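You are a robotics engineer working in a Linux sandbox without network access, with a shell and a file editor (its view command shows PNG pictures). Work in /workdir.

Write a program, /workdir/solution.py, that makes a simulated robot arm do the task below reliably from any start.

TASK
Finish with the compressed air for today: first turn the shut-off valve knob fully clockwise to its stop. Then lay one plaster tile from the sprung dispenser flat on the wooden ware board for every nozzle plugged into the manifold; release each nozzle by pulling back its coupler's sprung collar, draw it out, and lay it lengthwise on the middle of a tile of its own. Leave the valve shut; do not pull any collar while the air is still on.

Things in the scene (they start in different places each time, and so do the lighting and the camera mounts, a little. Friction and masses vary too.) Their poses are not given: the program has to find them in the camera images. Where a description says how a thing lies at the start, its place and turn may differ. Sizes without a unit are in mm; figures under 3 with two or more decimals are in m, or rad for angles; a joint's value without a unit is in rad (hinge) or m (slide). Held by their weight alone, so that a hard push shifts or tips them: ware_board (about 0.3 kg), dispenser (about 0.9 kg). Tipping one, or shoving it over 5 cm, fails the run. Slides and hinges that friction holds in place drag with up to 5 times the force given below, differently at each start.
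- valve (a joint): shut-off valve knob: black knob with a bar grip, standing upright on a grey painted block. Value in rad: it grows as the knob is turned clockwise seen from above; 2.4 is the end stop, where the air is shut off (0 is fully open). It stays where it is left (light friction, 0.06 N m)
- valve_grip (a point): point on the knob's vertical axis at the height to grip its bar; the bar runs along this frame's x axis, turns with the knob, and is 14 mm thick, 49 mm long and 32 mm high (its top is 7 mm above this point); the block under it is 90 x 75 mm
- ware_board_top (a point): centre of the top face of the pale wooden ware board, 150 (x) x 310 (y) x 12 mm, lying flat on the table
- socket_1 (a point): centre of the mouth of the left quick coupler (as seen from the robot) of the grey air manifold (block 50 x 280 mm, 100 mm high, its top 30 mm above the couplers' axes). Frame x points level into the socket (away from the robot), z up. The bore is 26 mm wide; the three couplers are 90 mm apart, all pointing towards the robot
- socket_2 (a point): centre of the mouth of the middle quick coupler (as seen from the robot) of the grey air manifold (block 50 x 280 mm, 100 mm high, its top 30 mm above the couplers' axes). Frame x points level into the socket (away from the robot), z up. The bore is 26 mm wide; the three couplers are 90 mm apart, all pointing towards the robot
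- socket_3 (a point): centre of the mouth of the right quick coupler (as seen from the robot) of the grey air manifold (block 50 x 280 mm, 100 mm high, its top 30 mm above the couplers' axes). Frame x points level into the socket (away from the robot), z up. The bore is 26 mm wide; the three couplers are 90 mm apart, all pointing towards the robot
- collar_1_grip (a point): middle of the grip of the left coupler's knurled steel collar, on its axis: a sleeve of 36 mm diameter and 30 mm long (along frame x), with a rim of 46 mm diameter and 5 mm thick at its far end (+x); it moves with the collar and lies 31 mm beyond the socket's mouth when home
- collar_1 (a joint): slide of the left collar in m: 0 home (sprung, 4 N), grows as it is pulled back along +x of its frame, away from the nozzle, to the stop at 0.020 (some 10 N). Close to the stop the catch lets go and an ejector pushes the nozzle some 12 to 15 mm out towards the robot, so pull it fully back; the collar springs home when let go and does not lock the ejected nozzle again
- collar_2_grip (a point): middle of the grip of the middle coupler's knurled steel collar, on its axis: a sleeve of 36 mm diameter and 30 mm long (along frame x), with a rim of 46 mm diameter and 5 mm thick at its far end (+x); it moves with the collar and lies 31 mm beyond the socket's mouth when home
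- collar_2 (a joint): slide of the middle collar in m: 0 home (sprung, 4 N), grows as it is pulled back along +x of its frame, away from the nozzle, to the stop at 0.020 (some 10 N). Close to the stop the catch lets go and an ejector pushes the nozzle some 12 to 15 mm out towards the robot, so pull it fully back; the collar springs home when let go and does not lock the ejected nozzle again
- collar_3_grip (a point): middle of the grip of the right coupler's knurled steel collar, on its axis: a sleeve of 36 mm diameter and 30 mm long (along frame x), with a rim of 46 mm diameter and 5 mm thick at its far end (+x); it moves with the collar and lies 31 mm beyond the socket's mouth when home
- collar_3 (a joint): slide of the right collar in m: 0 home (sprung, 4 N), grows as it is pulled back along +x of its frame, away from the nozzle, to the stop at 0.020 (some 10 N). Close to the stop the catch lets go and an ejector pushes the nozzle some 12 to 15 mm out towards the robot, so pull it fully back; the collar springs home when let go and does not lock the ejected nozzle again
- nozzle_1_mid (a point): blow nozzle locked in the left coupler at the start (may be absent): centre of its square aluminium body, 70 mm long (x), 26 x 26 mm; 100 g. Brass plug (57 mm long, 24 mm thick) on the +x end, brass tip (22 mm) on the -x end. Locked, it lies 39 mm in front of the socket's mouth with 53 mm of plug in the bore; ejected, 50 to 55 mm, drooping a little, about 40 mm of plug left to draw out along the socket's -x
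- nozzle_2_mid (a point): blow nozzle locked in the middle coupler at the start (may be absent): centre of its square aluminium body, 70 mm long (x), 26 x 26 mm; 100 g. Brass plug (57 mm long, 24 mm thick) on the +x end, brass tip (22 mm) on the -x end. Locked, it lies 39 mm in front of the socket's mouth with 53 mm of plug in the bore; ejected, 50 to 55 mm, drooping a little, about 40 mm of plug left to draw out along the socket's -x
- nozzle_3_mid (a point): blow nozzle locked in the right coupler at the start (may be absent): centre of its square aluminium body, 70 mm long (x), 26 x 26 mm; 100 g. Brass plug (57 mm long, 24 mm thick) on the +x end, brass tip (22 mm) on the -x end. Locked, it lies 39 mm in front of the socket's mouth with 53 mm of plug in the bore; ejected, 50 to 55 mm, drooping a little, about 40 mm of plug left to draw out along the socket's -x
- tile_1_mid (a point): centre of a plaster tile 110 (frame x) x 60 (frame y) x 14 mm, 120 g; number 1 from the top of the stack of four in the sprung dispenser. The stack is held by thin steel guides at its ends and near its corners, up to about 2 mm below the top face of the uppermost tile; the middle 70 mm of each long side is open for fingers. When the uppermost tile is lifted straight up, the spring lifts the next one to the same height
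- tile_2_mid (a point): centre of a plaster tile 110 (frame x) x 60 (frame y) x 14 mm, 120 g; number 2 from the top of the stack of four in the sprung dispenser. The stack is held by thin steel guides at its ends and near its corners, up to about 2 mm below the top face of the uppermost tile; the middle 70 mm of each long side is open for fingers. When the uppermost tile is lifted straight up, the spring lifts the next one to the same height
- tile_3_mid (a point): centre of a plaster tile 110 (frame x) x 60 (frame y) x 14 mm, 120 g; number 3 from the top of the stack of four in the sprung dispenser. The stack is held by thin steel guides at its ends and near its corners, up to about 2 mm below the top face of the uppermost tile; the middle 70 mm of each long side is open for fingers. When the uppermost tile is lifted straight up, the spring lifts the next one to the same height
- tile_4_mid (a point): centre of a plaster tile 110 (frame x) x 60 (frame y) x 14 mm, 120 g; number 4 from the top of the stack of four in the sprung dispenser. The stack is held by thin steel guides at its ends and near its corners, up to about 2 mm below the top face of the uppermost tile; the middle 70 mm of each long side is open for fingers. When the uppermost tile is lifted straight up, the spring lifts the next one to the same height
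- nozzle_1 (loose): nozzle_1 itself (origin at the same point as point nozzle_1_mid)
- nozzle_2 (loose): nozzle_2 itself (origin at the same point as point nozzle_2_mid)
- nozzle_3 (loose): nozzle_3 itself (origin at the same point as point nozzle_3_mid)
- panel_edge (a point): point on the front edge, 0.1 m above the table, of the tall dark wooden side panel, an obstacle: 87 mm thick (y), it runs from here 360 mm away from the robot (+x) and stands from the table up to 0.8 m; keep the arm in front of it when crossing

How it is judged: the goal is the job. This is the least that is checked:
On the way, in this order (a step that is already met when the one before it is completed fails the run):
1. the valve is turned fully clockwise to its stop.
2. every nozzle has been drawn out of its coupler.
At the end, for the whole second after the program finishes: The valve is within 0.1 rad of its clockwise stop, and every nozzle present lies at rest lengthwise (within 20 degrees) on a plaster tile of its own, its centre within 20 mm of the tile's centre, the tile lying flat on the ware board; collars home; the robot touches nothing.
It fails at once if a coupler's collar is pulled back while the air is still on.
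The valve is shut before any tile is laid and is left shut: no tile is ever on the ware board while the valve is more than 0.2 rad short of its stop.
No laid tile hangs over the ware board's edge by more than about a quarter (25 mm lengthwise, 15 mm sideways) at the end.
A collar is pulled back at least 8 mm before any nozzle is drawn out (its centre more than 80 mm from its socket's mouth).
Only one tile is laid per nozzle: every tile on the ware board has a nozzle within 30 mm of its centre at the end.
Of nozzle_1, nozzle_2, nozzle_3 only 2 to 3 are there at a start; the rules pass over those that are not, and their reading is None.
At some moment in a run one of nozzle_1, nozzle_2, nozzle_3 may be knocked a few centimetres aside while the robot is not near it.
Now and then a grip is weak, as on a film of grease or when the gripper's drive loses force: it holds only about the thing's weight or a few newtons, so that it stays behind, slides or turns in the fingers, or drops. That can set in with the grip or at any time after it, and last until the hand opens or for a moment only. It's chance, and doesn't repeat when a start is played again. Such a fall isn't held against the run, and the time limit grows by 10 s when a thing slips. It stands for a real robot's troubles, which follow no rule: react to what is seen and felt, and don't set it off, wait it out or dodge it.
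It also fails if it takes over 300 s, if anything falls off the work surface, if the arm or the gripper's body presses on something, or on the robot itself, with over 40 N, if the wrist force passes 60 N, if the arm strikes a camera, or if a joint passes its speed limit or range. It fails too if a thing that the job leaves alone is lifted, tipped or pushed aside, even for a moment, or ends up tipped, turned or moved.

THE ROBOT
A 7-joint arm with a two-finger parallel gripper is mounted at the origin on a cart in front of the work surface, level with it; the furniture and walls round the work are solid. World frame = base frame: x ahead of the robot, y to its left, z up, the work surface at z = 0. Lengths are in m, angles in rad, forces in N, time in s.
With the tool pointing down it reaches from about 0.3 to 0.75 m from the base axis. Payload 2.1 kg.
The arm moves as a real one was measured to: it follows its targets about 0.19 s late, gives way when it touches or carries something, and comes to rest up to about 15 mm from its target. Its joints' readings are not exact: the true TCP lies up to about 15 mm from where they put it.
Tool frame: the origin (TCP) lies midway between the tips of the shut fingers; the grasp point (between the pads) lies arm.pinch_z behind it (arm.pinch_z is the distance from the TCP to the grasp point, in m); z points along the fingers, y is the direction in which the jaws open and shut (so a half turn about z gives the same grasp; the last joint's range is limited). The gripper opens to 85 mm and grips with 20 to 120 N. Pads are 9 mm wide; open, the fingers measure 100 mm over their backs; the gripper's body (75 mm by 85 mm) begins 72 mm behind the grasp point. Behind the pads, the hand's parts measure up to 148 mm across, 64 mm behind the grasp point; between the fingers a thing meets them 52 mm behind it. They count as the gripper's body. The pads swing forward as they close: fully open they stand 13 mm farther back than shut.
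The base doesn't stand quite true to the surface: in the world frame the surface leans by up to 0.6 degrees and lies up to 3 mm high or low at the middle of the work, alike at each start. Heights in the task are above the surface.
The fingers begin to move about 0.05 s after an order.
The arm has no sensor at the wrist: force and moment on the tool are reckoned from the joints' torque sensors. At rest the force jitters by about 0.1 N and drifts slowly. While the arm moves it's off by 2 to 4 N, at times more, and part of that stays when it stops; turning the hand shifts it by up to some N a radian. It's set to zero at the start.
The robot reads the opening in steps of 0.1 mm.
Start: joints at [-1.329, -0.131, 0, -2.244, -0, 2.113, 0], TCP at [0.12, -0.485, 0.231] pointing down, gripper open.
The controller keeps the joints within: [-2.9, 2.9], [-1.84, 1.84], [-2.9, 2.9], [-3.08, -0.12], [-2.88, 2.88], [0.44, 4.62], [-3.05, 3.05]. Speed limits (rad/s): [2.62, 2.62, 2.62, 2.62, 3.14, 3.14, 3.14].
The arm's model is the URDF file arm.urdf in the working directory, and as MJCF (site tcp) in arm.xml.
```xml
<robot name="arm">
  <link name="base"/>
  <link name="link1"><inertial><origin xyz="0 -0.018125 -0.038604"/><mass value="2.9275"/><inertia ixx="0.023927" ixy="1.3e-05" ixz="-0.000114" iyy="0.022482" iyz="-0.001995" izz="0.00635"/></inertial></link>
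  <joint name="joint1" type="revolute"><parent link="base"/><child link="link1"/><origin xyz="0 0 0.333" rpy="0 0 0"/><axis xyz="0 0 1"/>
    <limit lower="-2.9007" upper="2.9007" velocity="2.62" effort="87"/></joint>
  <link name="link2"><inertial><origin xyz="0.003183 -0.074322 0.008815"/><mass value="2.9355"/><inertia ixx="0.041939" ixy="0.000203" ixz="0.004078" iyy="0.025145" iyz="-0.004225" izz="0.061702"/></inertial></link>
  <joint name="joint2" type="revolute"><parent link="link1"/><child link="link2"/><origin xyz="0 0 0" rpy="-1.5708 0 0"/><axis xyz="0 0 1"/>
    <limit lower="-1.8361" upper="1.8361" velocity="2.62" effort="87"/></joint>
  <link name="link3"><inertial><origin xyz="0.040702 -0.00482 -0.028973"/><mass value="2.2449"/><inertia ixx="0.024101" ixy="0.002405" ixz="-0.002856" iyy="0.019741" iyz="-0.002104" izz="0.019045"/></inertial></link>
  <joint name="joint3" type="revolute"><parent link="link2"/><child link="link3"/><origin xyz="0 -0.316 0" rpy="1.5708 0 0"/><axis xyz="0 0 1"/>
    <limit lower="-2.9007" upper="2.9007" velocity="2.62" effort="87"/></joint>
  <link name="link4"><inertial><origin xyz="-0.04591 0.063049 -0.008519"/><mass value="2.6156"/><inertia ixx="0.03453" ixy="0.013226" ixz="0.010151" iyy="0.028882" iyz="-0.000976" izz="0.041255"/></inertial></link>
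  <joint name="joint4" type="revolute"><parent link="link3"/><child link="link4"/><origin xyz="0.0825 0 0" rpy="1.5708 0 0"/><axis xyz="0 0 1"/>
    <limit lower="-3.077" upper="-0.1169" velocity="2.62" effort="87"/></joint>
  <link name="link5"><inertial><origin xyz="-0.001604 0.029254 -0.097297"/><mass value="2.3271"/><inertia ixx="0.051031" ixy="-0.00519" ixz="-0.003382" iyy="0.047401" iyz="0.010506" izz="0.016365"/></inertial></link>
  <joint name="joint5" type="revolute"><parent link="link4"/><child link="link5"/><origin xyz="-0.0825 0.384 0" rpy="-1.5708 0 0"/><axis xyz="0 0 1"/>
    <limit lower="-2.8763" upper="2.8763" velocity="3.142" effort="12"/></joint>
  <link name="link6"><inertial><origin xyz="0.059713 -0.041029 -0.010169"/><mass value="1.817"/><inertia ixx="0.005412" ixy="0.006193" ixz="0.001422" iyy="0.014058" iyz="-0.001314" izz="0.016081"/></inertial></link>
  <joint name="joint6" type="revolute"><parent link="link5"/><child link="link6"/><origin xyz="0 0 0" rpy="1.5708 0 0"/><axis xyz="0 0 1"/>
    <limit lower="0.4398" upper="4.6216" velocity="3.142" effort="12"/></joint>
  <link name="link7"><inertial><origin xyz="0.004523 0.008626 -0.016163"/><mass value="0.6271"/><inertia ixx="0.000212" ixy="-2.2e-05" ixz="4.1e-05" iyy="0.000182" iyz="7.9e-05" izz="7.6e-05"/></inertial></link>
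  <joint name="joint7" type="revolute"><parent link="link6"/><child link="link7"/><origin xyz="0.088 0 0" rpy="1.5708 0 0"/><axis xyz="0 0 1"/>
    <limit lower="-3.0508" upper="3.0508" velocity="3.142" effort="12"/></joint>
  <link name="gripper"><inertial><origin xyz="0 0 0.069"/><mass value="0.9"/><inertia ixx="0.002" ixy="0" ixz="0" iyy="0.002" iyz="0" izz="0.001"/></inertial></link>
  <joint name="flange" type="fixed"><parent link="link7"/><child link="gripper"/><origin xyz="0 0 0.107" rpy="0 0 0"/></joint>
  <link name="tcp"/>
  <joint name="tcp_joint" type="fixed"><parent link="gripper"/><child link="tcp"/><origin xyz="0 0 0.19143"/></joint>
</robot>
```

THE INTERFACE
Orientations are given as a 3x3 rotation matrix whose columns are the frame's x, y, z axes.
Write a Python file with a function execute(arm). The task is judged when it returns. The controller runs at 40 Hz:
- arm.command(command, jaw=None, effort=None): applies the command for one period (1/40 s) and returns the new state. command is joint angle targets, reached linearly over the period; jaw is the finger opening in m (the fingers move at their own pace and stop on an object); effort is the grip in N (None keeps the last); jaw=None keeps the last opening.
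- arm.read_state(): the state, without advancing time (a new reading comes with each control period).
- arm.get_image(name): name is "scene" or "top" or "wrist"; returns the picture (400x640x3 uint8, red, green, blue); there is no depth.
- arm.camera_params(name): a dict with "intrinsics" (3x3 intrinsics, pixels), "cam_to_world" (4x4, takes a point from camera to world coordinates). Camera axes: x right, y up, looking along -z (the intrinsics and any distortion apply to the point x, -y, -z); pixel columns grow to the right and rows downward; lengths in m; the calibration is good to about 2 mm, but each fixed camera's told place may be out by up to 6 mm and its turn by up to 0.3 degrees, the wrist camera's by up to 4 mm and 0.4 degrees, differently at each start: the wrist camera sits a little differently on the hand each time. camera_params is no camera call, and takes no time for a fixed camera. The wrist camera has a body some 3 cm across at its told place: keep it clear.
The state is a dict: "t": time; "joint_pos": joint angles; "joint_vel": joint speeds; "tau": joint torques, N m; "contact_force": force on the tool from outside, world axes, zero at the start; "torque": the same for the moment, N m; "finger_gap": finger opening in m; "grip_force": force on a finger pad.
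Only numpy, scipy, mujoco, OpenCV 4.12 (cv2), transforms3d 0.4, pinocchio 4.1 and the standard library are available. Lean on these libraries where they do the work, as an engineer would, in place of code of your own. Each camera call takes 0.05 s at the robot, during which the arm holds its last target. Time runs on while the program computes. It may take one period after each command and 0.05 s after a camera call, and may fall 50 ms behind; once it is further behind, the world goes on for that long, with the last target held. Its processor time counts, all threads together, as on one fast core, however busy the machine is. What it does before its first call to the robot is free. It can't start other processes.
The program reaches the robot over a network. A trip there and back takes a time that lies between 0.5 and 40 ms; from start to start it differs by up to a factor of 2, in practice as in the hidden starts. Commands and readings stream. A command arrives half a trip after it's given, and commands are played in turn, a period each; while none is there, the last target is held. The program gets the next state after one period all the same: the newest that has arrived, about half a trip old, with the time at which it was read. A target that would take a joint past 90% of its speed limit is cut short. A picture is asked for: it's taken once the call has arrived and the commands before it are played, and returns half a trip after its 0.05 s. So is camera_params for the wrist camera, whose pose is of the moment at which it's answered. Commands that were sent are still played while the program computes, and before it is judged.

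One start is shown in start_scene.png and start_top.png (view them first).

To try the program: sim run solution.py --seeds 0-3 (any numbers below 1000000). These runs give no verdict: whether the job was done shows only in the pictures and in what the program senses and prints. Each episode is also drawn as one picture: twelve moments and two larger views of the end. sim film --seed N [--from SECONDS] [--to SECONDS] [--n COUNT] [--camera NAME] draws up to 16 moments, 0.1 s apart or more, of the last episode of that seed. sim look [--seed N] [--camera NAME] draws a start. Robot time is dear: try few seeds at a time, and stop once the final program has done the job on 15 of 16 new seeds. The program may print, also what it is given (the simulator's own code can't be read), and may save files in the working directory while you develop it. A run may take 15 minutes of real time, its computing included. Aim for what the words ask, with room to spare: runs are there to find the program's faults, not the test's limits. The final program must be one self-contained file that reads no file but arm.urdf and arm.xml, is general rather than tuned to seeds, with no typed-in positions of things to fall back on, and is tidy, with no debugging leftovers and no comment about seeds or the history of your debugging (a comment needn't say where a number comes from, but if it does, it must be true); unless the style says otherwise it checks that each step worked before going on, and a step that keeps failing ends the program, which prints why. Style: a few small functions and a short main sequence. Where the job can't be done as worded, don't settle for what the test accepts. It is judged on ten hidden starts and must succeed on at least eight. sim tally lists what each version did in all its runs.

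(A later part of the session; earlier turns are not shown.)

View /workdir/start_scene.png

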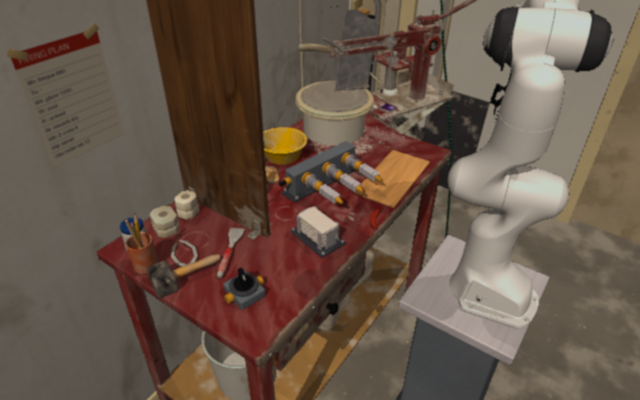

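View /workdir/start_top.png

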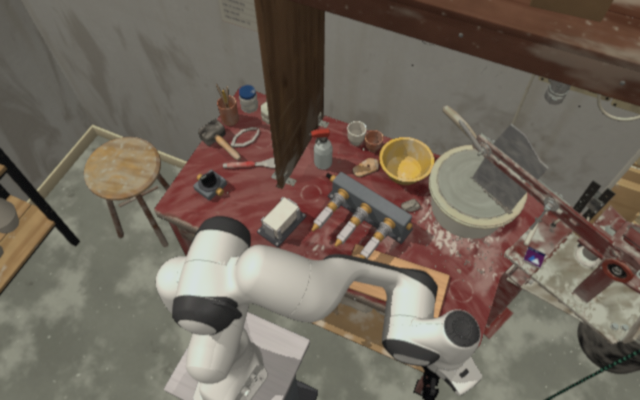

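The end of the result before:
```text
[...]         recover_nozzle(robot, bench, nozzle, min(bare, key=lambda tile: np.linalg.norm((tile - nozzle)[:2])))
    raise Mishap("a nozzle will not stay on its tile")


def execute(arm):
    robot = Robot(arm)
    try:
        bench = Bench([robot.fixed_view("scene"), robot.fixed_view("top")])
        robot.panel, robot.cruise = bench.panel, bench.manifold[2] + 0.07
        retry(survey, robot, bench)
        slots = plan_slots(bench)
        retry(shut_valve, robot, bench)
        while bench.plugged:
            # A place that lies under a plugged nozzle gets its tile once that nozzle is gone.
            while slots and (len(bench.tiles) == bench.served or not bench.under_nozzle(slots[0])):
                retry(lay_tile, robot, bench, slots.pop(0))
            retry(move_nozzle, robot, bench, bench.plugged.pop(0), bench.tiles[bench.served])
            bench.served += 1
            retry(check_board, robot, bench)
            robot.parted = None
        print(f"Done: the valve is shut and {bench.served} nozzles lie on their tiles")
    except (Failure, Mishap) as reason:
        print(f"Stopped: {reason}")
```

```bash
cd /workdir && sim run solution.py --seeds 100-103 2>&1 | tee -a dev/val.txt
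```

```text
seed 100: ran (158.42 s, 2.98 s of it while the program computed)
  peaks (forces smoothed over 0.04 s; joint_speed as a share of its limit): {'wrist_N': 20.53, 'joint_speed': 0.55}
  printed:
    Done: the valve is shut and 3 nozzles lie on their tiles
seed 101: ran (156.81 s, 2.73 s of it while the program computed)
  peaks (forces smoothed over 0.04 s; joint_speed as a share of its limit): {'wrist_N': 20.01, 'joint_speed': 0.58}
  printed:
    Done: the valve is shut and 3 nozzles lie on their tiles
seed 102: ran (164.84 s, 2.91 s of it while the program computed)
  peaks (forces smoothed over 0.04 s; joint_speed as a share of its limit): {'wrist_N': 20.06, 'joint_speed': 0.59}
  printed:
    Done: the valve is shut and 3 nozzles lie on their tiles
seed 103: ran (162.17 s, 2.89 s of it while the program computed)
  peaks (forces smoothed over 0.04 s; joint_speed as a share of its limit): {'wrist_N': 20.11, 'joint_speed': 0.59}
  printed:
    Done: the valve is shut and 3 nozzles lie on their tiles
seed 100 drawn, picture: /workdir/pics/film_48_100.png
seed 101 drawn, picture: /workdir/pics/film_48_101.png
seed 102 drawn, picture: /workdir/pics/film_48_102.png
seed 103 drawn, picture: /workdir/pics/film_48_103.png
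4 run
```

```bash
cd /workdir && cat > dev/ends.py <<'P'
import sys,glob,cv2,numpy as np
ims=[]
for s in sys.argv[1:]:
    f=max(glob.glob(f'pics/film_*_{s}.png'),key=lambda x:int(x.split('_')[1]))
    im=cv2.imread(f)[675:].copy(); cv2.putText(im,s,(10,50),0,1,(0,255,255),2); ims.append(im)
cv2.imwrite('dev/m1.png',np.vstack(ims))
P
python dev/ends.py 100 101 102 103
```

View /workdir/dev/m1.png

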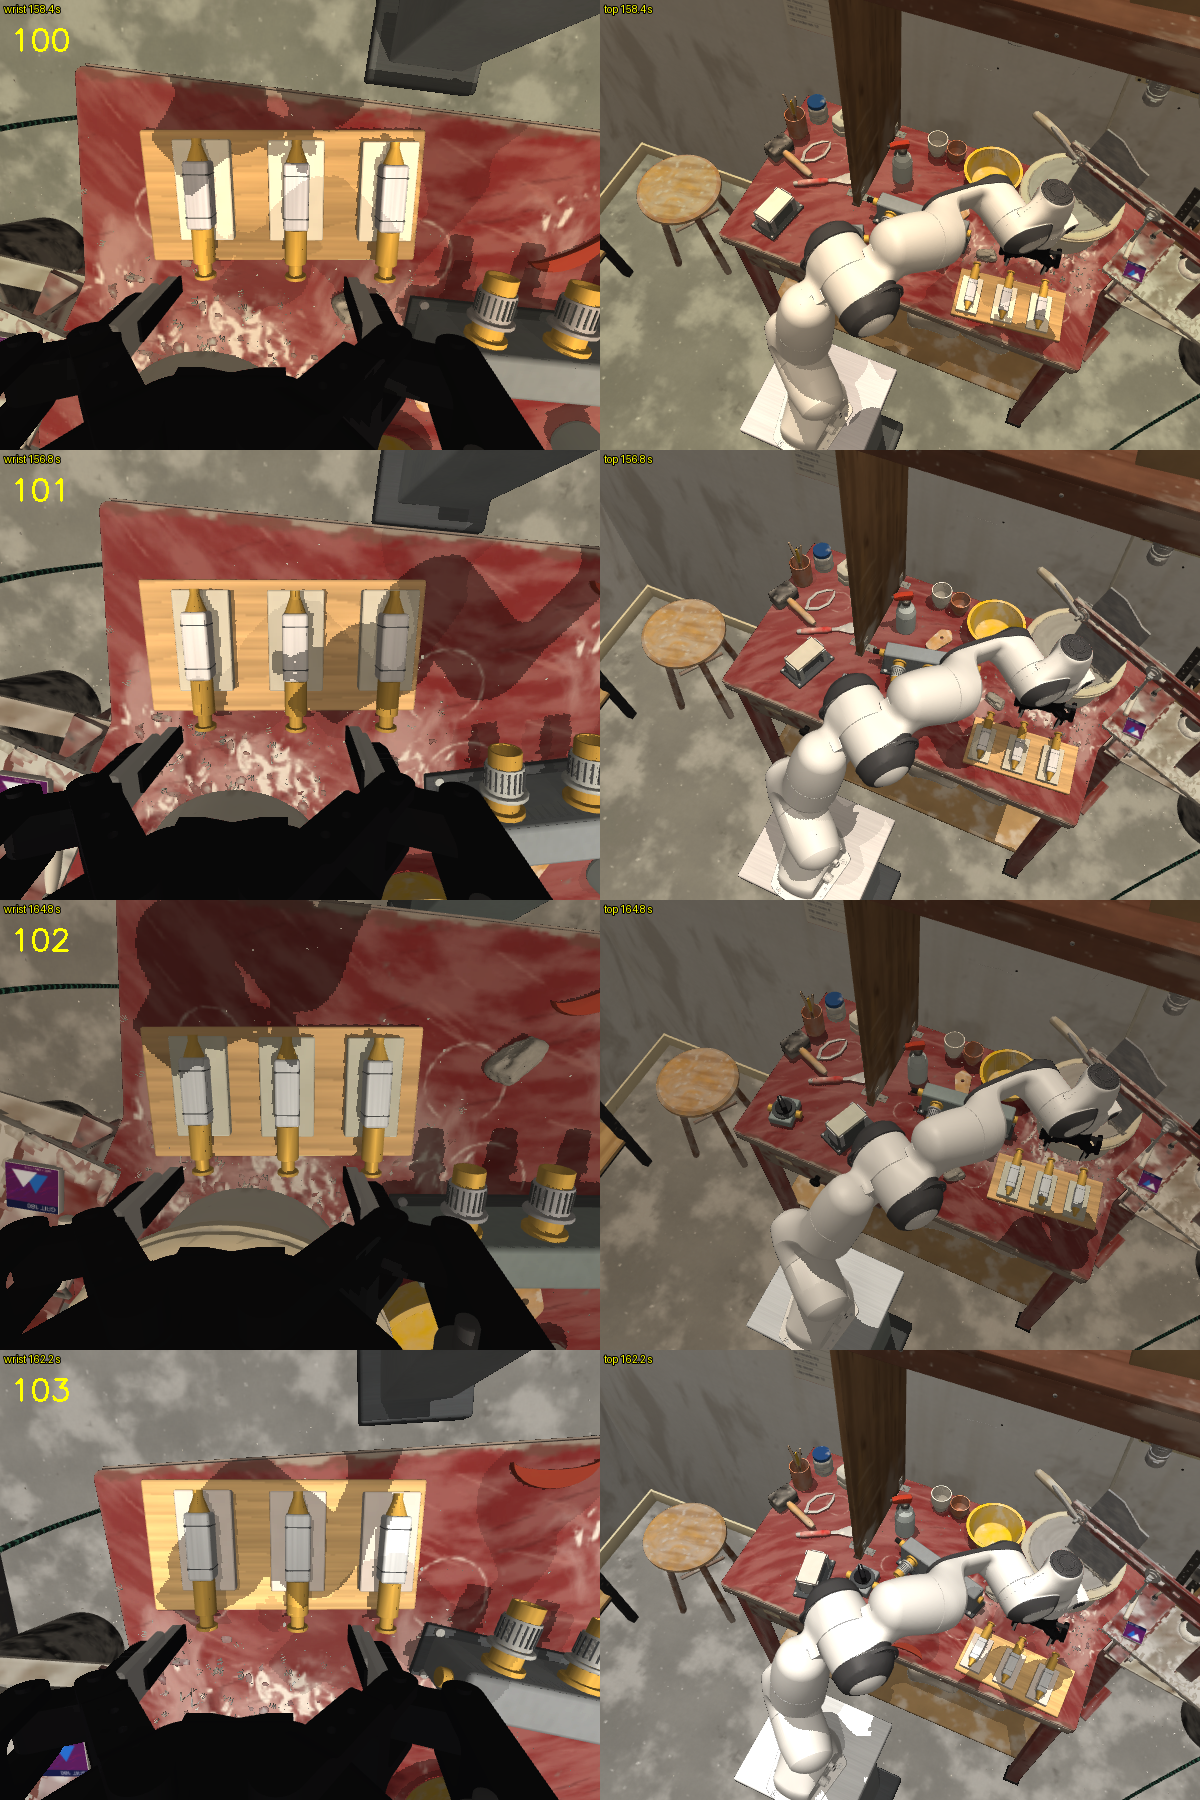

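```bash
cd /workdir && sim run solution.py --seeds 104-107 2>&1 | tee -a dev/val.txt; python dev/ends.py 104 105 106 107
```

View /workdir/dev/m1.png

```text
seed 104: ran (171.12 s, 2.92 s of it while the program computed)
  peaks (forces smoothed over 0.04 s; joint_speed as a share of its limit): {'wrist_N': 20.18, 'joint_speed': 0.59}
  printed:
    move nozzle: the load slipped out of the fingers
    Done: the valve is shut and 3 nozzles lie on their tiles
seed 105: ran (109.86 s, 2.24 s of it while the program computed)
  peaks (forces smoothed over 0.04 s; joint_speed as a share of its limit): {'wrist_N': 20.7, 'joint_speed': 0.57}
  printed:
    Done: the valve is shut and 2 nozzles lie on their tiles
seed 106: ran (117.62 s, 2.0 s of it while the program computed)
  peaks (forces smoothed over 0.04 s; joint_speed as a share of its limit): {'wrist_N': 19.89, 'joint_speed': 0.57}
  printed:
    move nozzle: the load slipped out of the fingers
    Done: the valve is shut and 2 nozzles lie on their tiles
seed 107: ran (120.29 s, 2.17 s of it while the program computed)
  peaks (forces smoothed over 0.04 s; joint_speed as a share of its limit): {'wrist_N': 19.98, 'joint_speed': 0.6}
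  printed:
    Done: the valve is shut and 2 nozzles lie on their tiles
seed 104 drawn, picture: /workdir/pics/film_52_104.png
seed 105 drawn, picture: /workdir/pics/film_52_105.png
seed 106 drawn, picture: /workdir/pics/film_52_106.png
seed 107 drawn, picture: /workdir/pics/film_52_107.png
4 run
```

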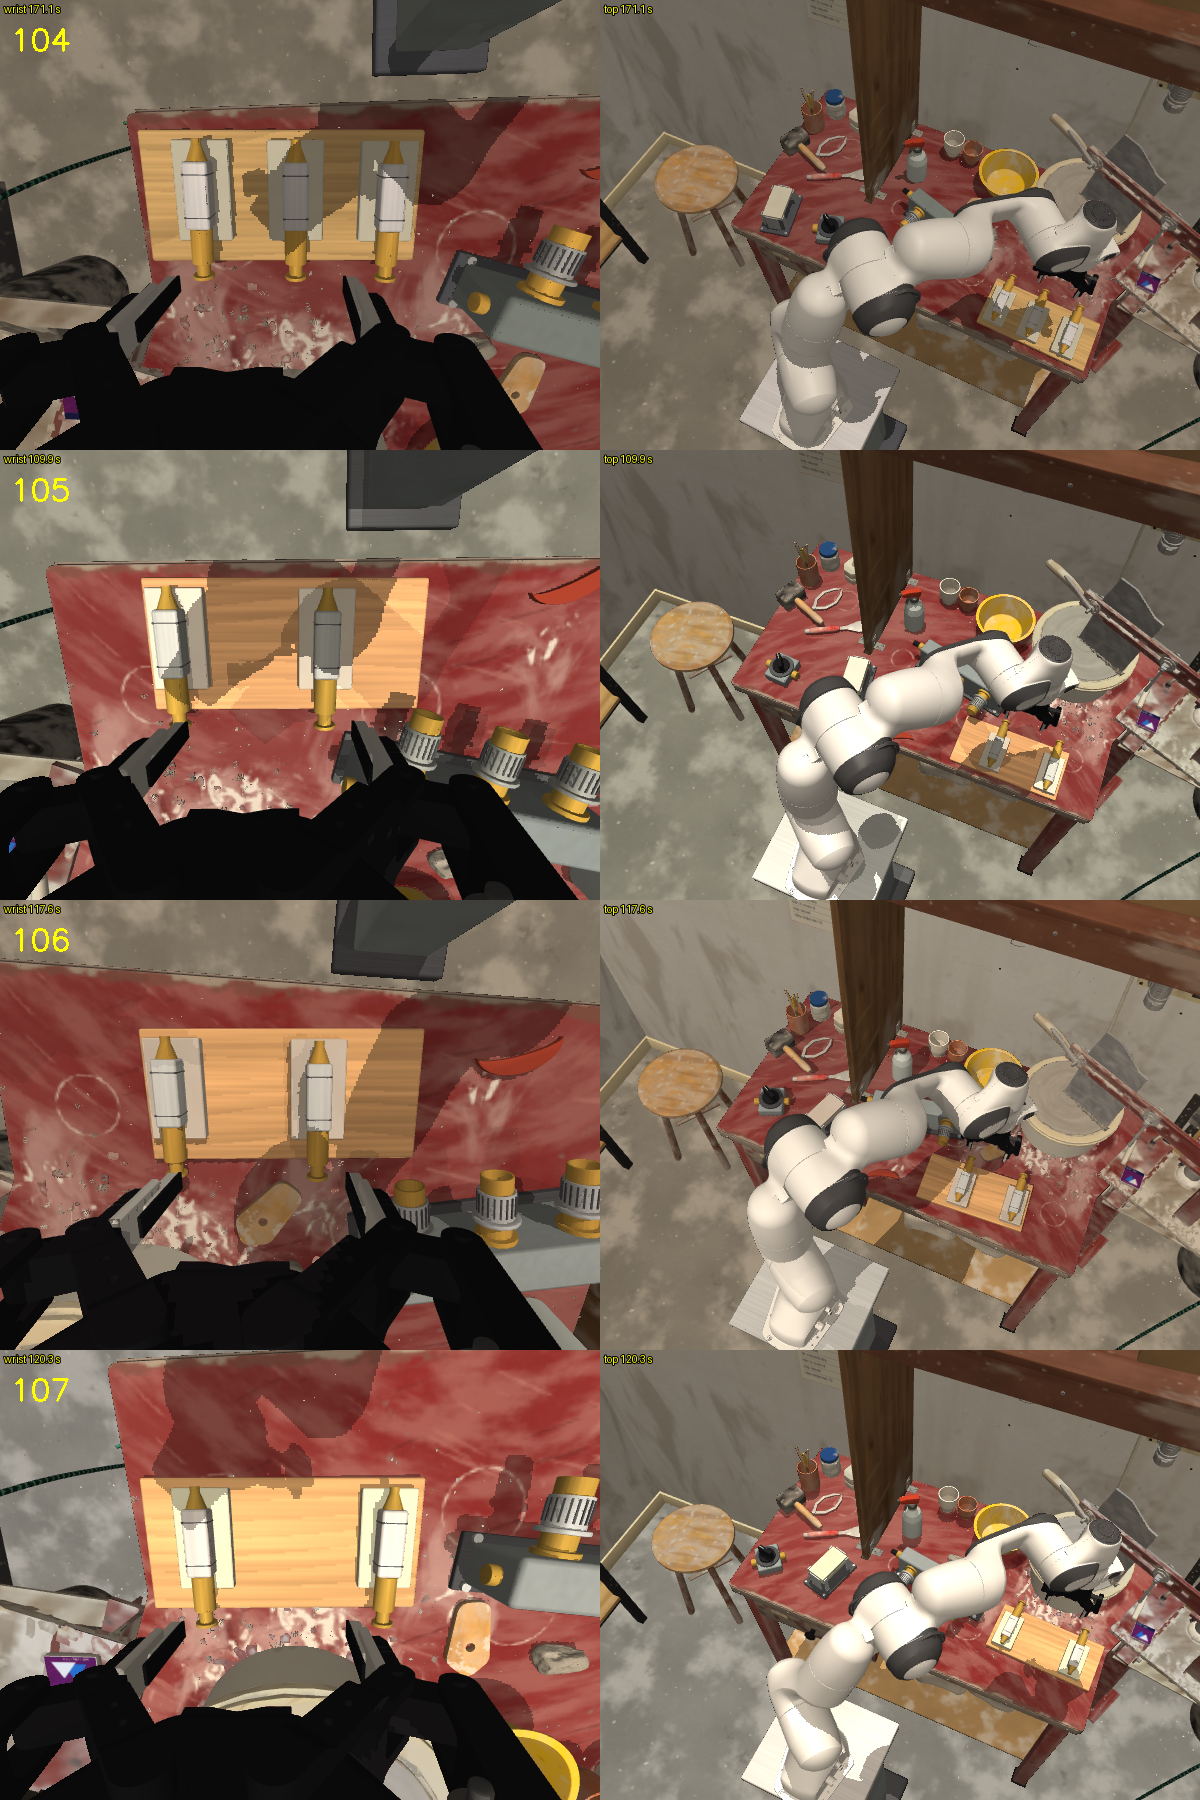

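```bash
cd /workdir && sim film --seed 106 --from 57 --to 72 --n 16 --camera wrist; sim film --seed 106 --from 85 --to 103 --n 16 --camera wrist;  sim film --seed 107 --from 4 --to 7 --n 4 --camera wrist; sim tally | tail -2
```

```text
picture: /workdir/pics/part_4_106.png
picture: /workdir/pics/part_5_106.png
picture: /workdir/pics/part_6_107.png
version 11, dev/logged.py: 2 runs, on seeds 7,16; peak wrist force 22 N, highest fall 83 mm, largest shift of a thing to be left alone 0 mm
version 12, solution.py as it stands: 8 runs, on seeds 100-107; peak wrist force 21 N, highest fall 1 mm, largest shift of a thing to be left alone 0 mm
```

View /workdir/pics/part_4_106.png

View /workdir/pics/part_5_106.png

View /workdir/pics/part_6_107.png

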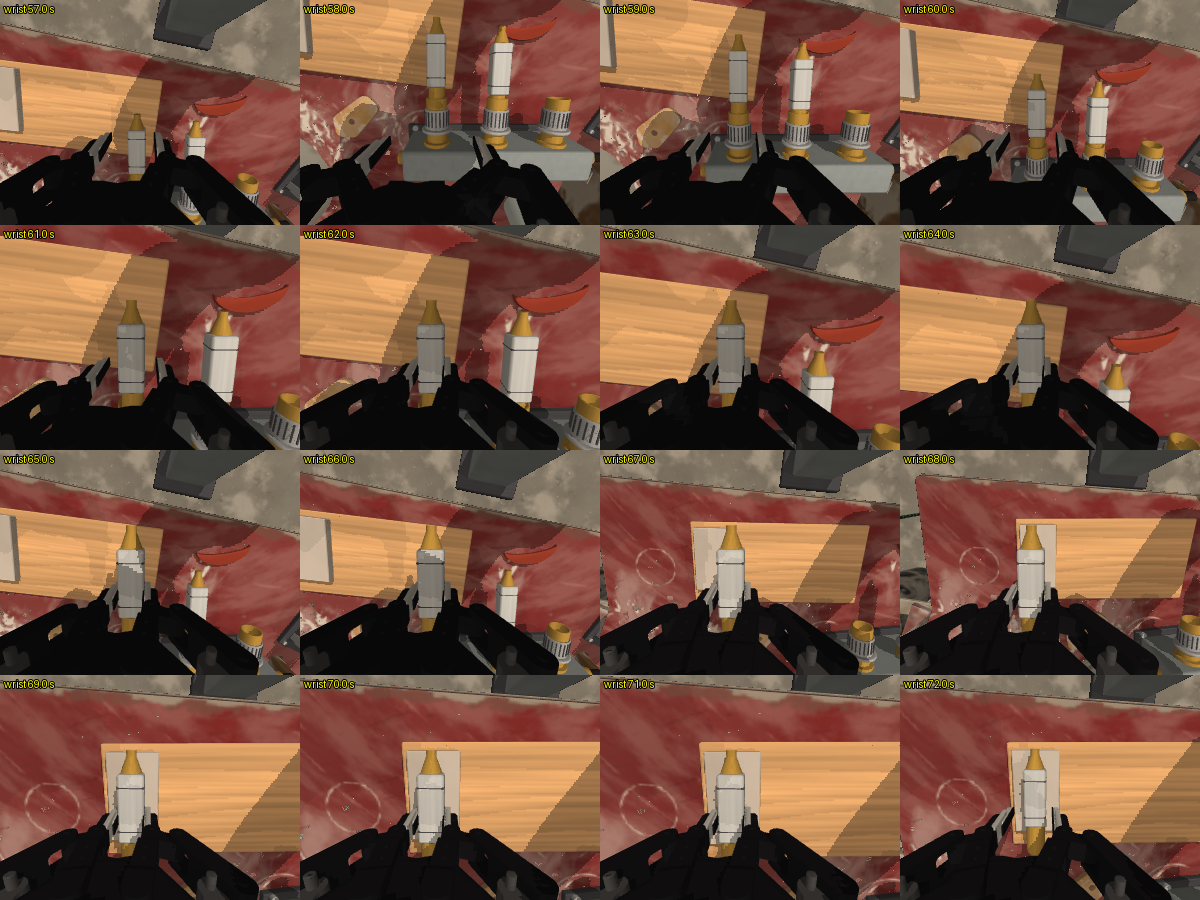

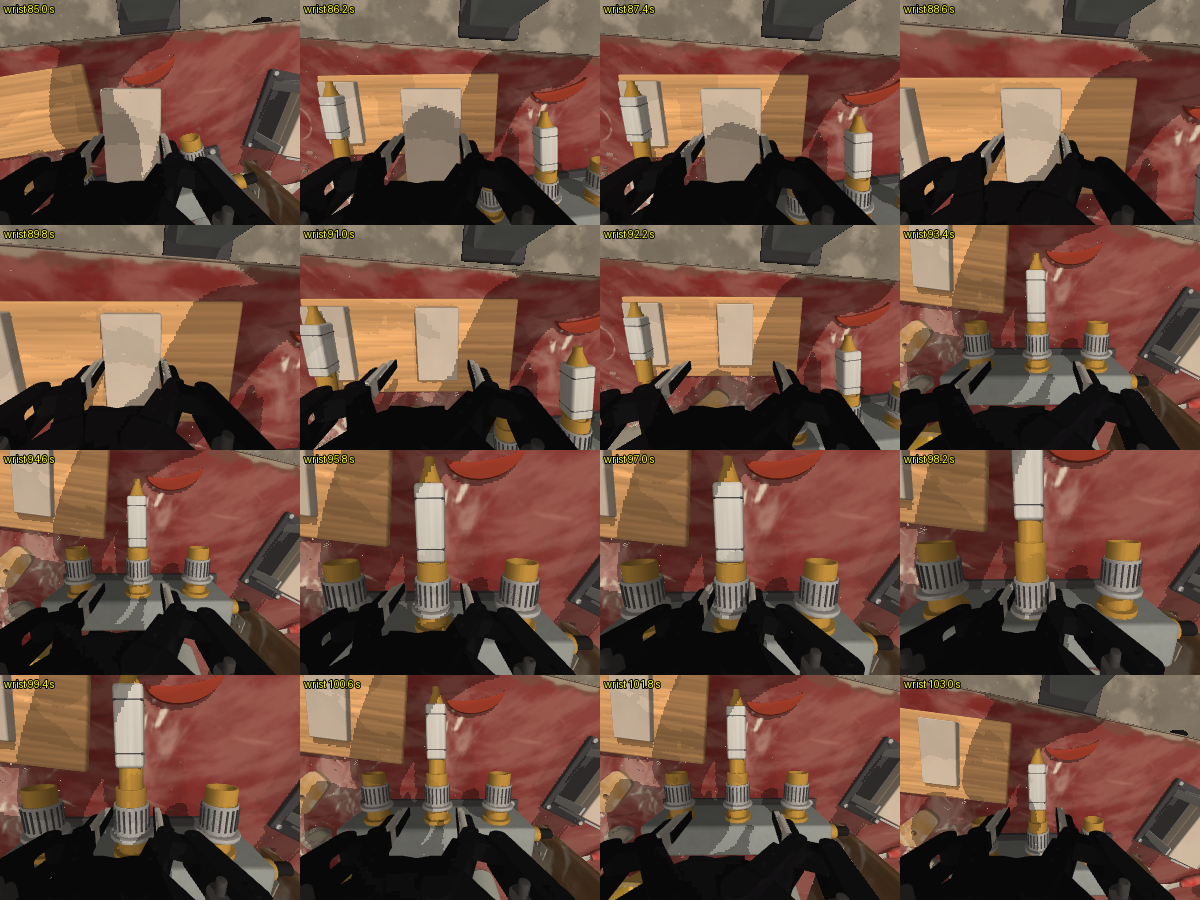

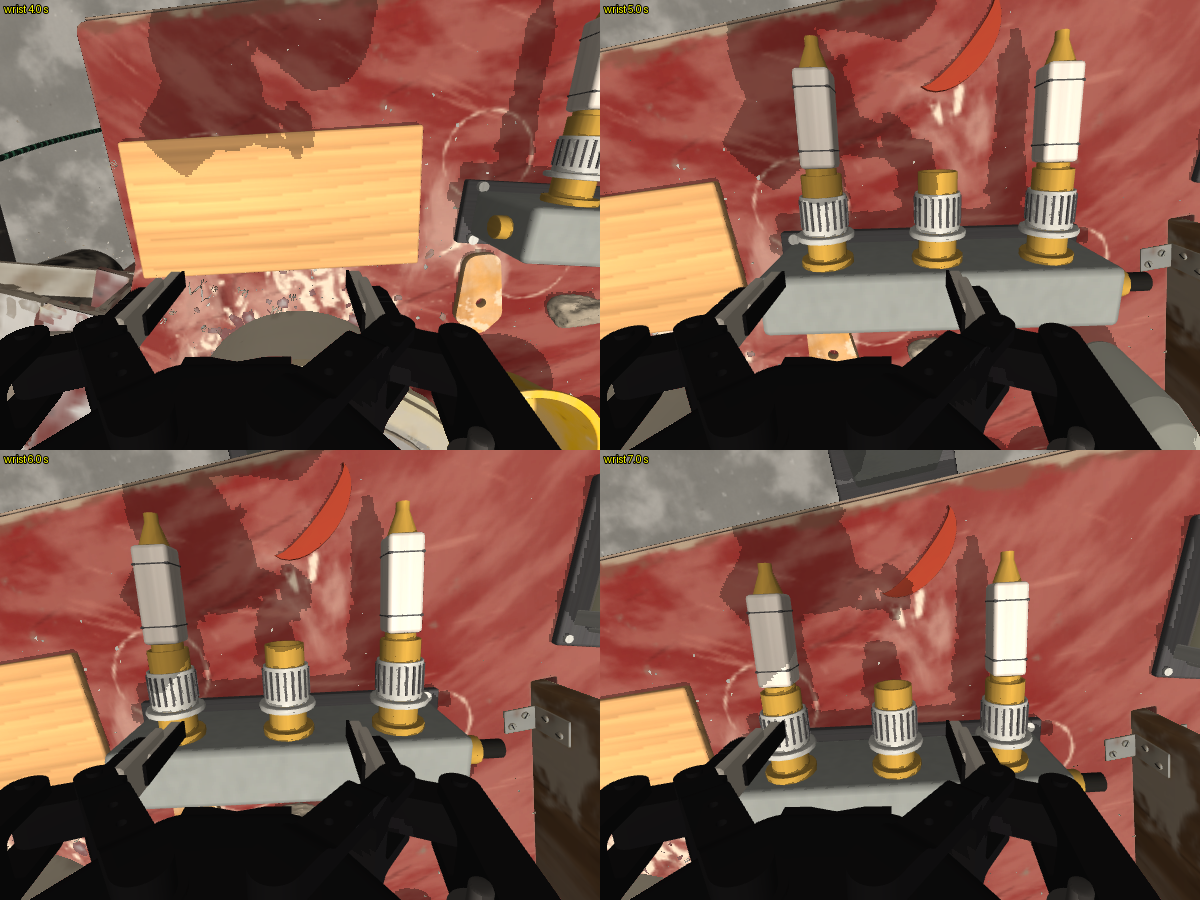

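```bash
cd /workdir && sim film --seed 106 --from 46 --to 57 --n 16 --camera wrist; sim film --seed 106 --from 103 --to 117 --n 16 --camera wrist
```

View /workdir/pics/part_7_106.png

View /workdir/pics/part_8_106.png

```text
picture: /workdir/pics/part_7_106.png
picture: /workdir/pics/part_8_106.png
```

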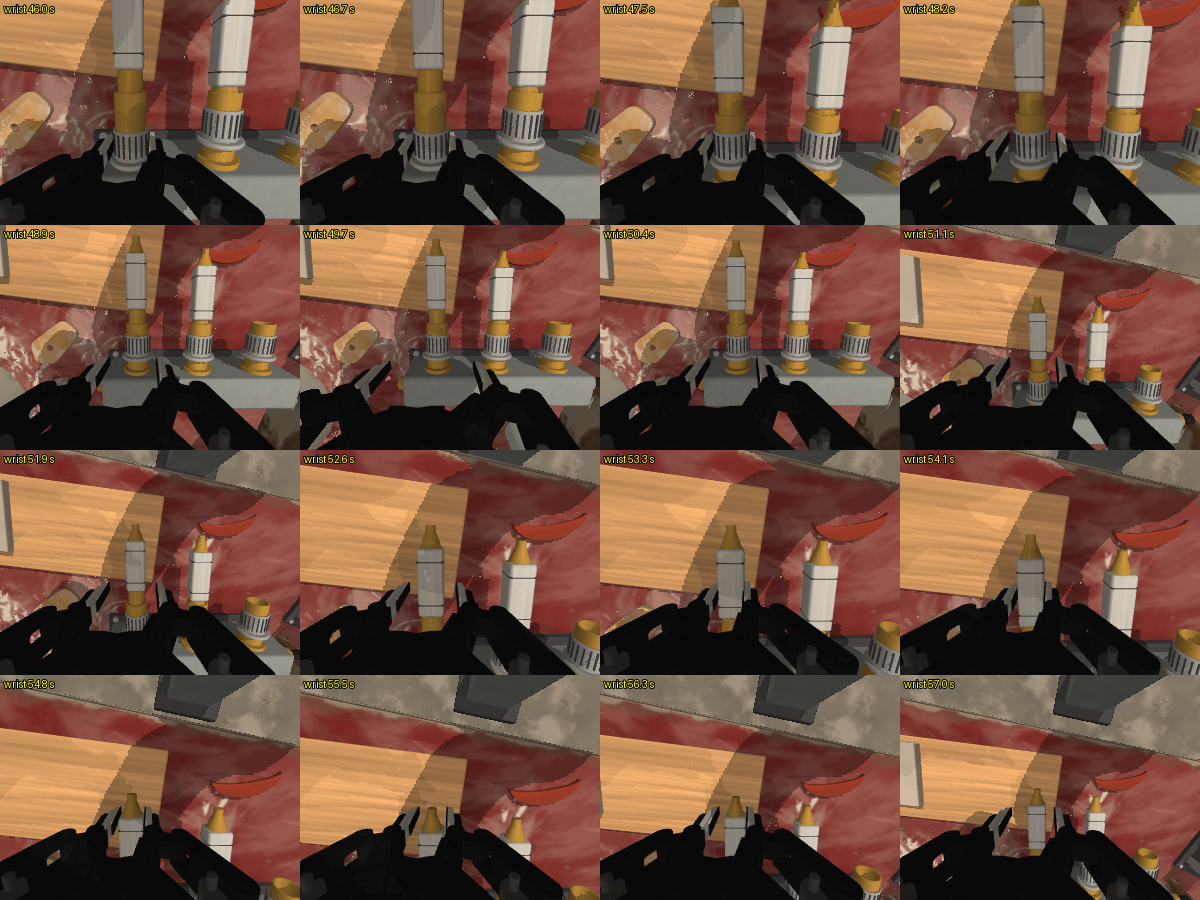

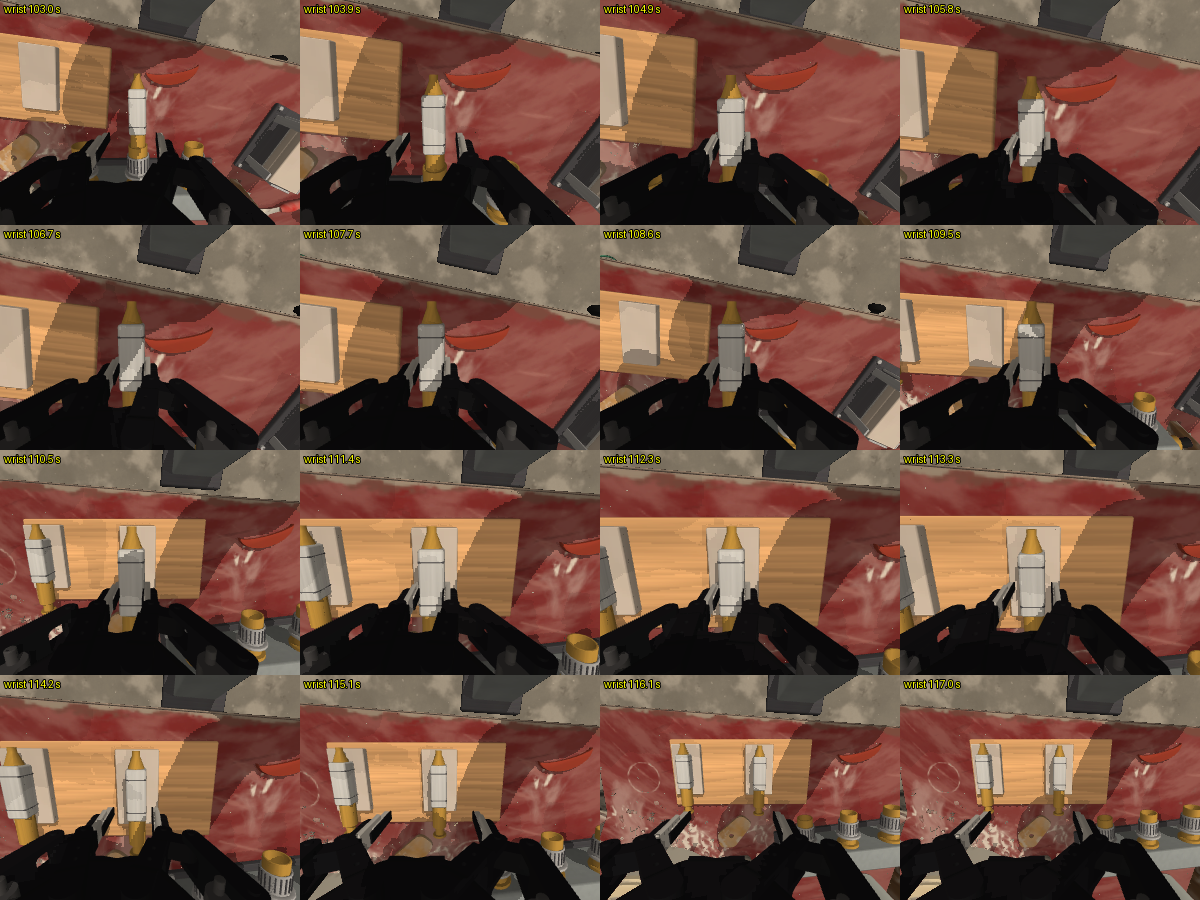

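```bash
cd /workdir && sim run solution.py --seeds 108-111 2>&1 | tee -a dev/val.txt; python dev/ends.py 108 109 110 111
```

View /workdir/dev/m1.png

```text
seed 108: ran (156.12 s, 2.76 s of it while the program computed)
  peaks (forces smoothed over 0.04 s; joint_speed as a share of its limit): {'wrist_N': 20.51, 'joint_speed': 0.59}
  printed:
    Done: the valve is shut and 3 nozzles lie on their tiles
seed 109: ran (110.68 s, 2.23 s of it while the program computed)
  peaks (forces smoothed over 0.04 s; joint_speed as a share of its limit): {'wrist_N': 20.45, 'joint_speed': 0.58}
  printed:
    Done: the valve is shut and 2 nozzles lie on their tiles
seed 110: ran (114.68 s, 2.09 s of it while the program computed)
  peaks (forces smoothed over 0.04 s; joint_speed as a share of its limit): {'wrist_N': 20.17, 'joint_speed': 0.54}
  printed:
    Done: the valve is shut and 2 nozzles lie on their tiles
seed 111: ran (6.56 s, 0.63 s of it while the program computed)
  peaks (forces smoothed over 0.04 s; joint_speed as a share of its limit): {'wrist_N': 1.19, 'joint_speed': 0.37}
  printed:
    Stopped: the manifold leaves no room for the tiles on the board
seed 108 drawn, picture: /workdir/pics/film_56_108.png
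seed 109 drawn, picture: /workdir/pics/film_56_109.png
seed 110 drawn, picture: /workdir/pics/film_56_110.png
seed 111 drawn, picture: /workdir/pics/film_56_111.png
4 run
```

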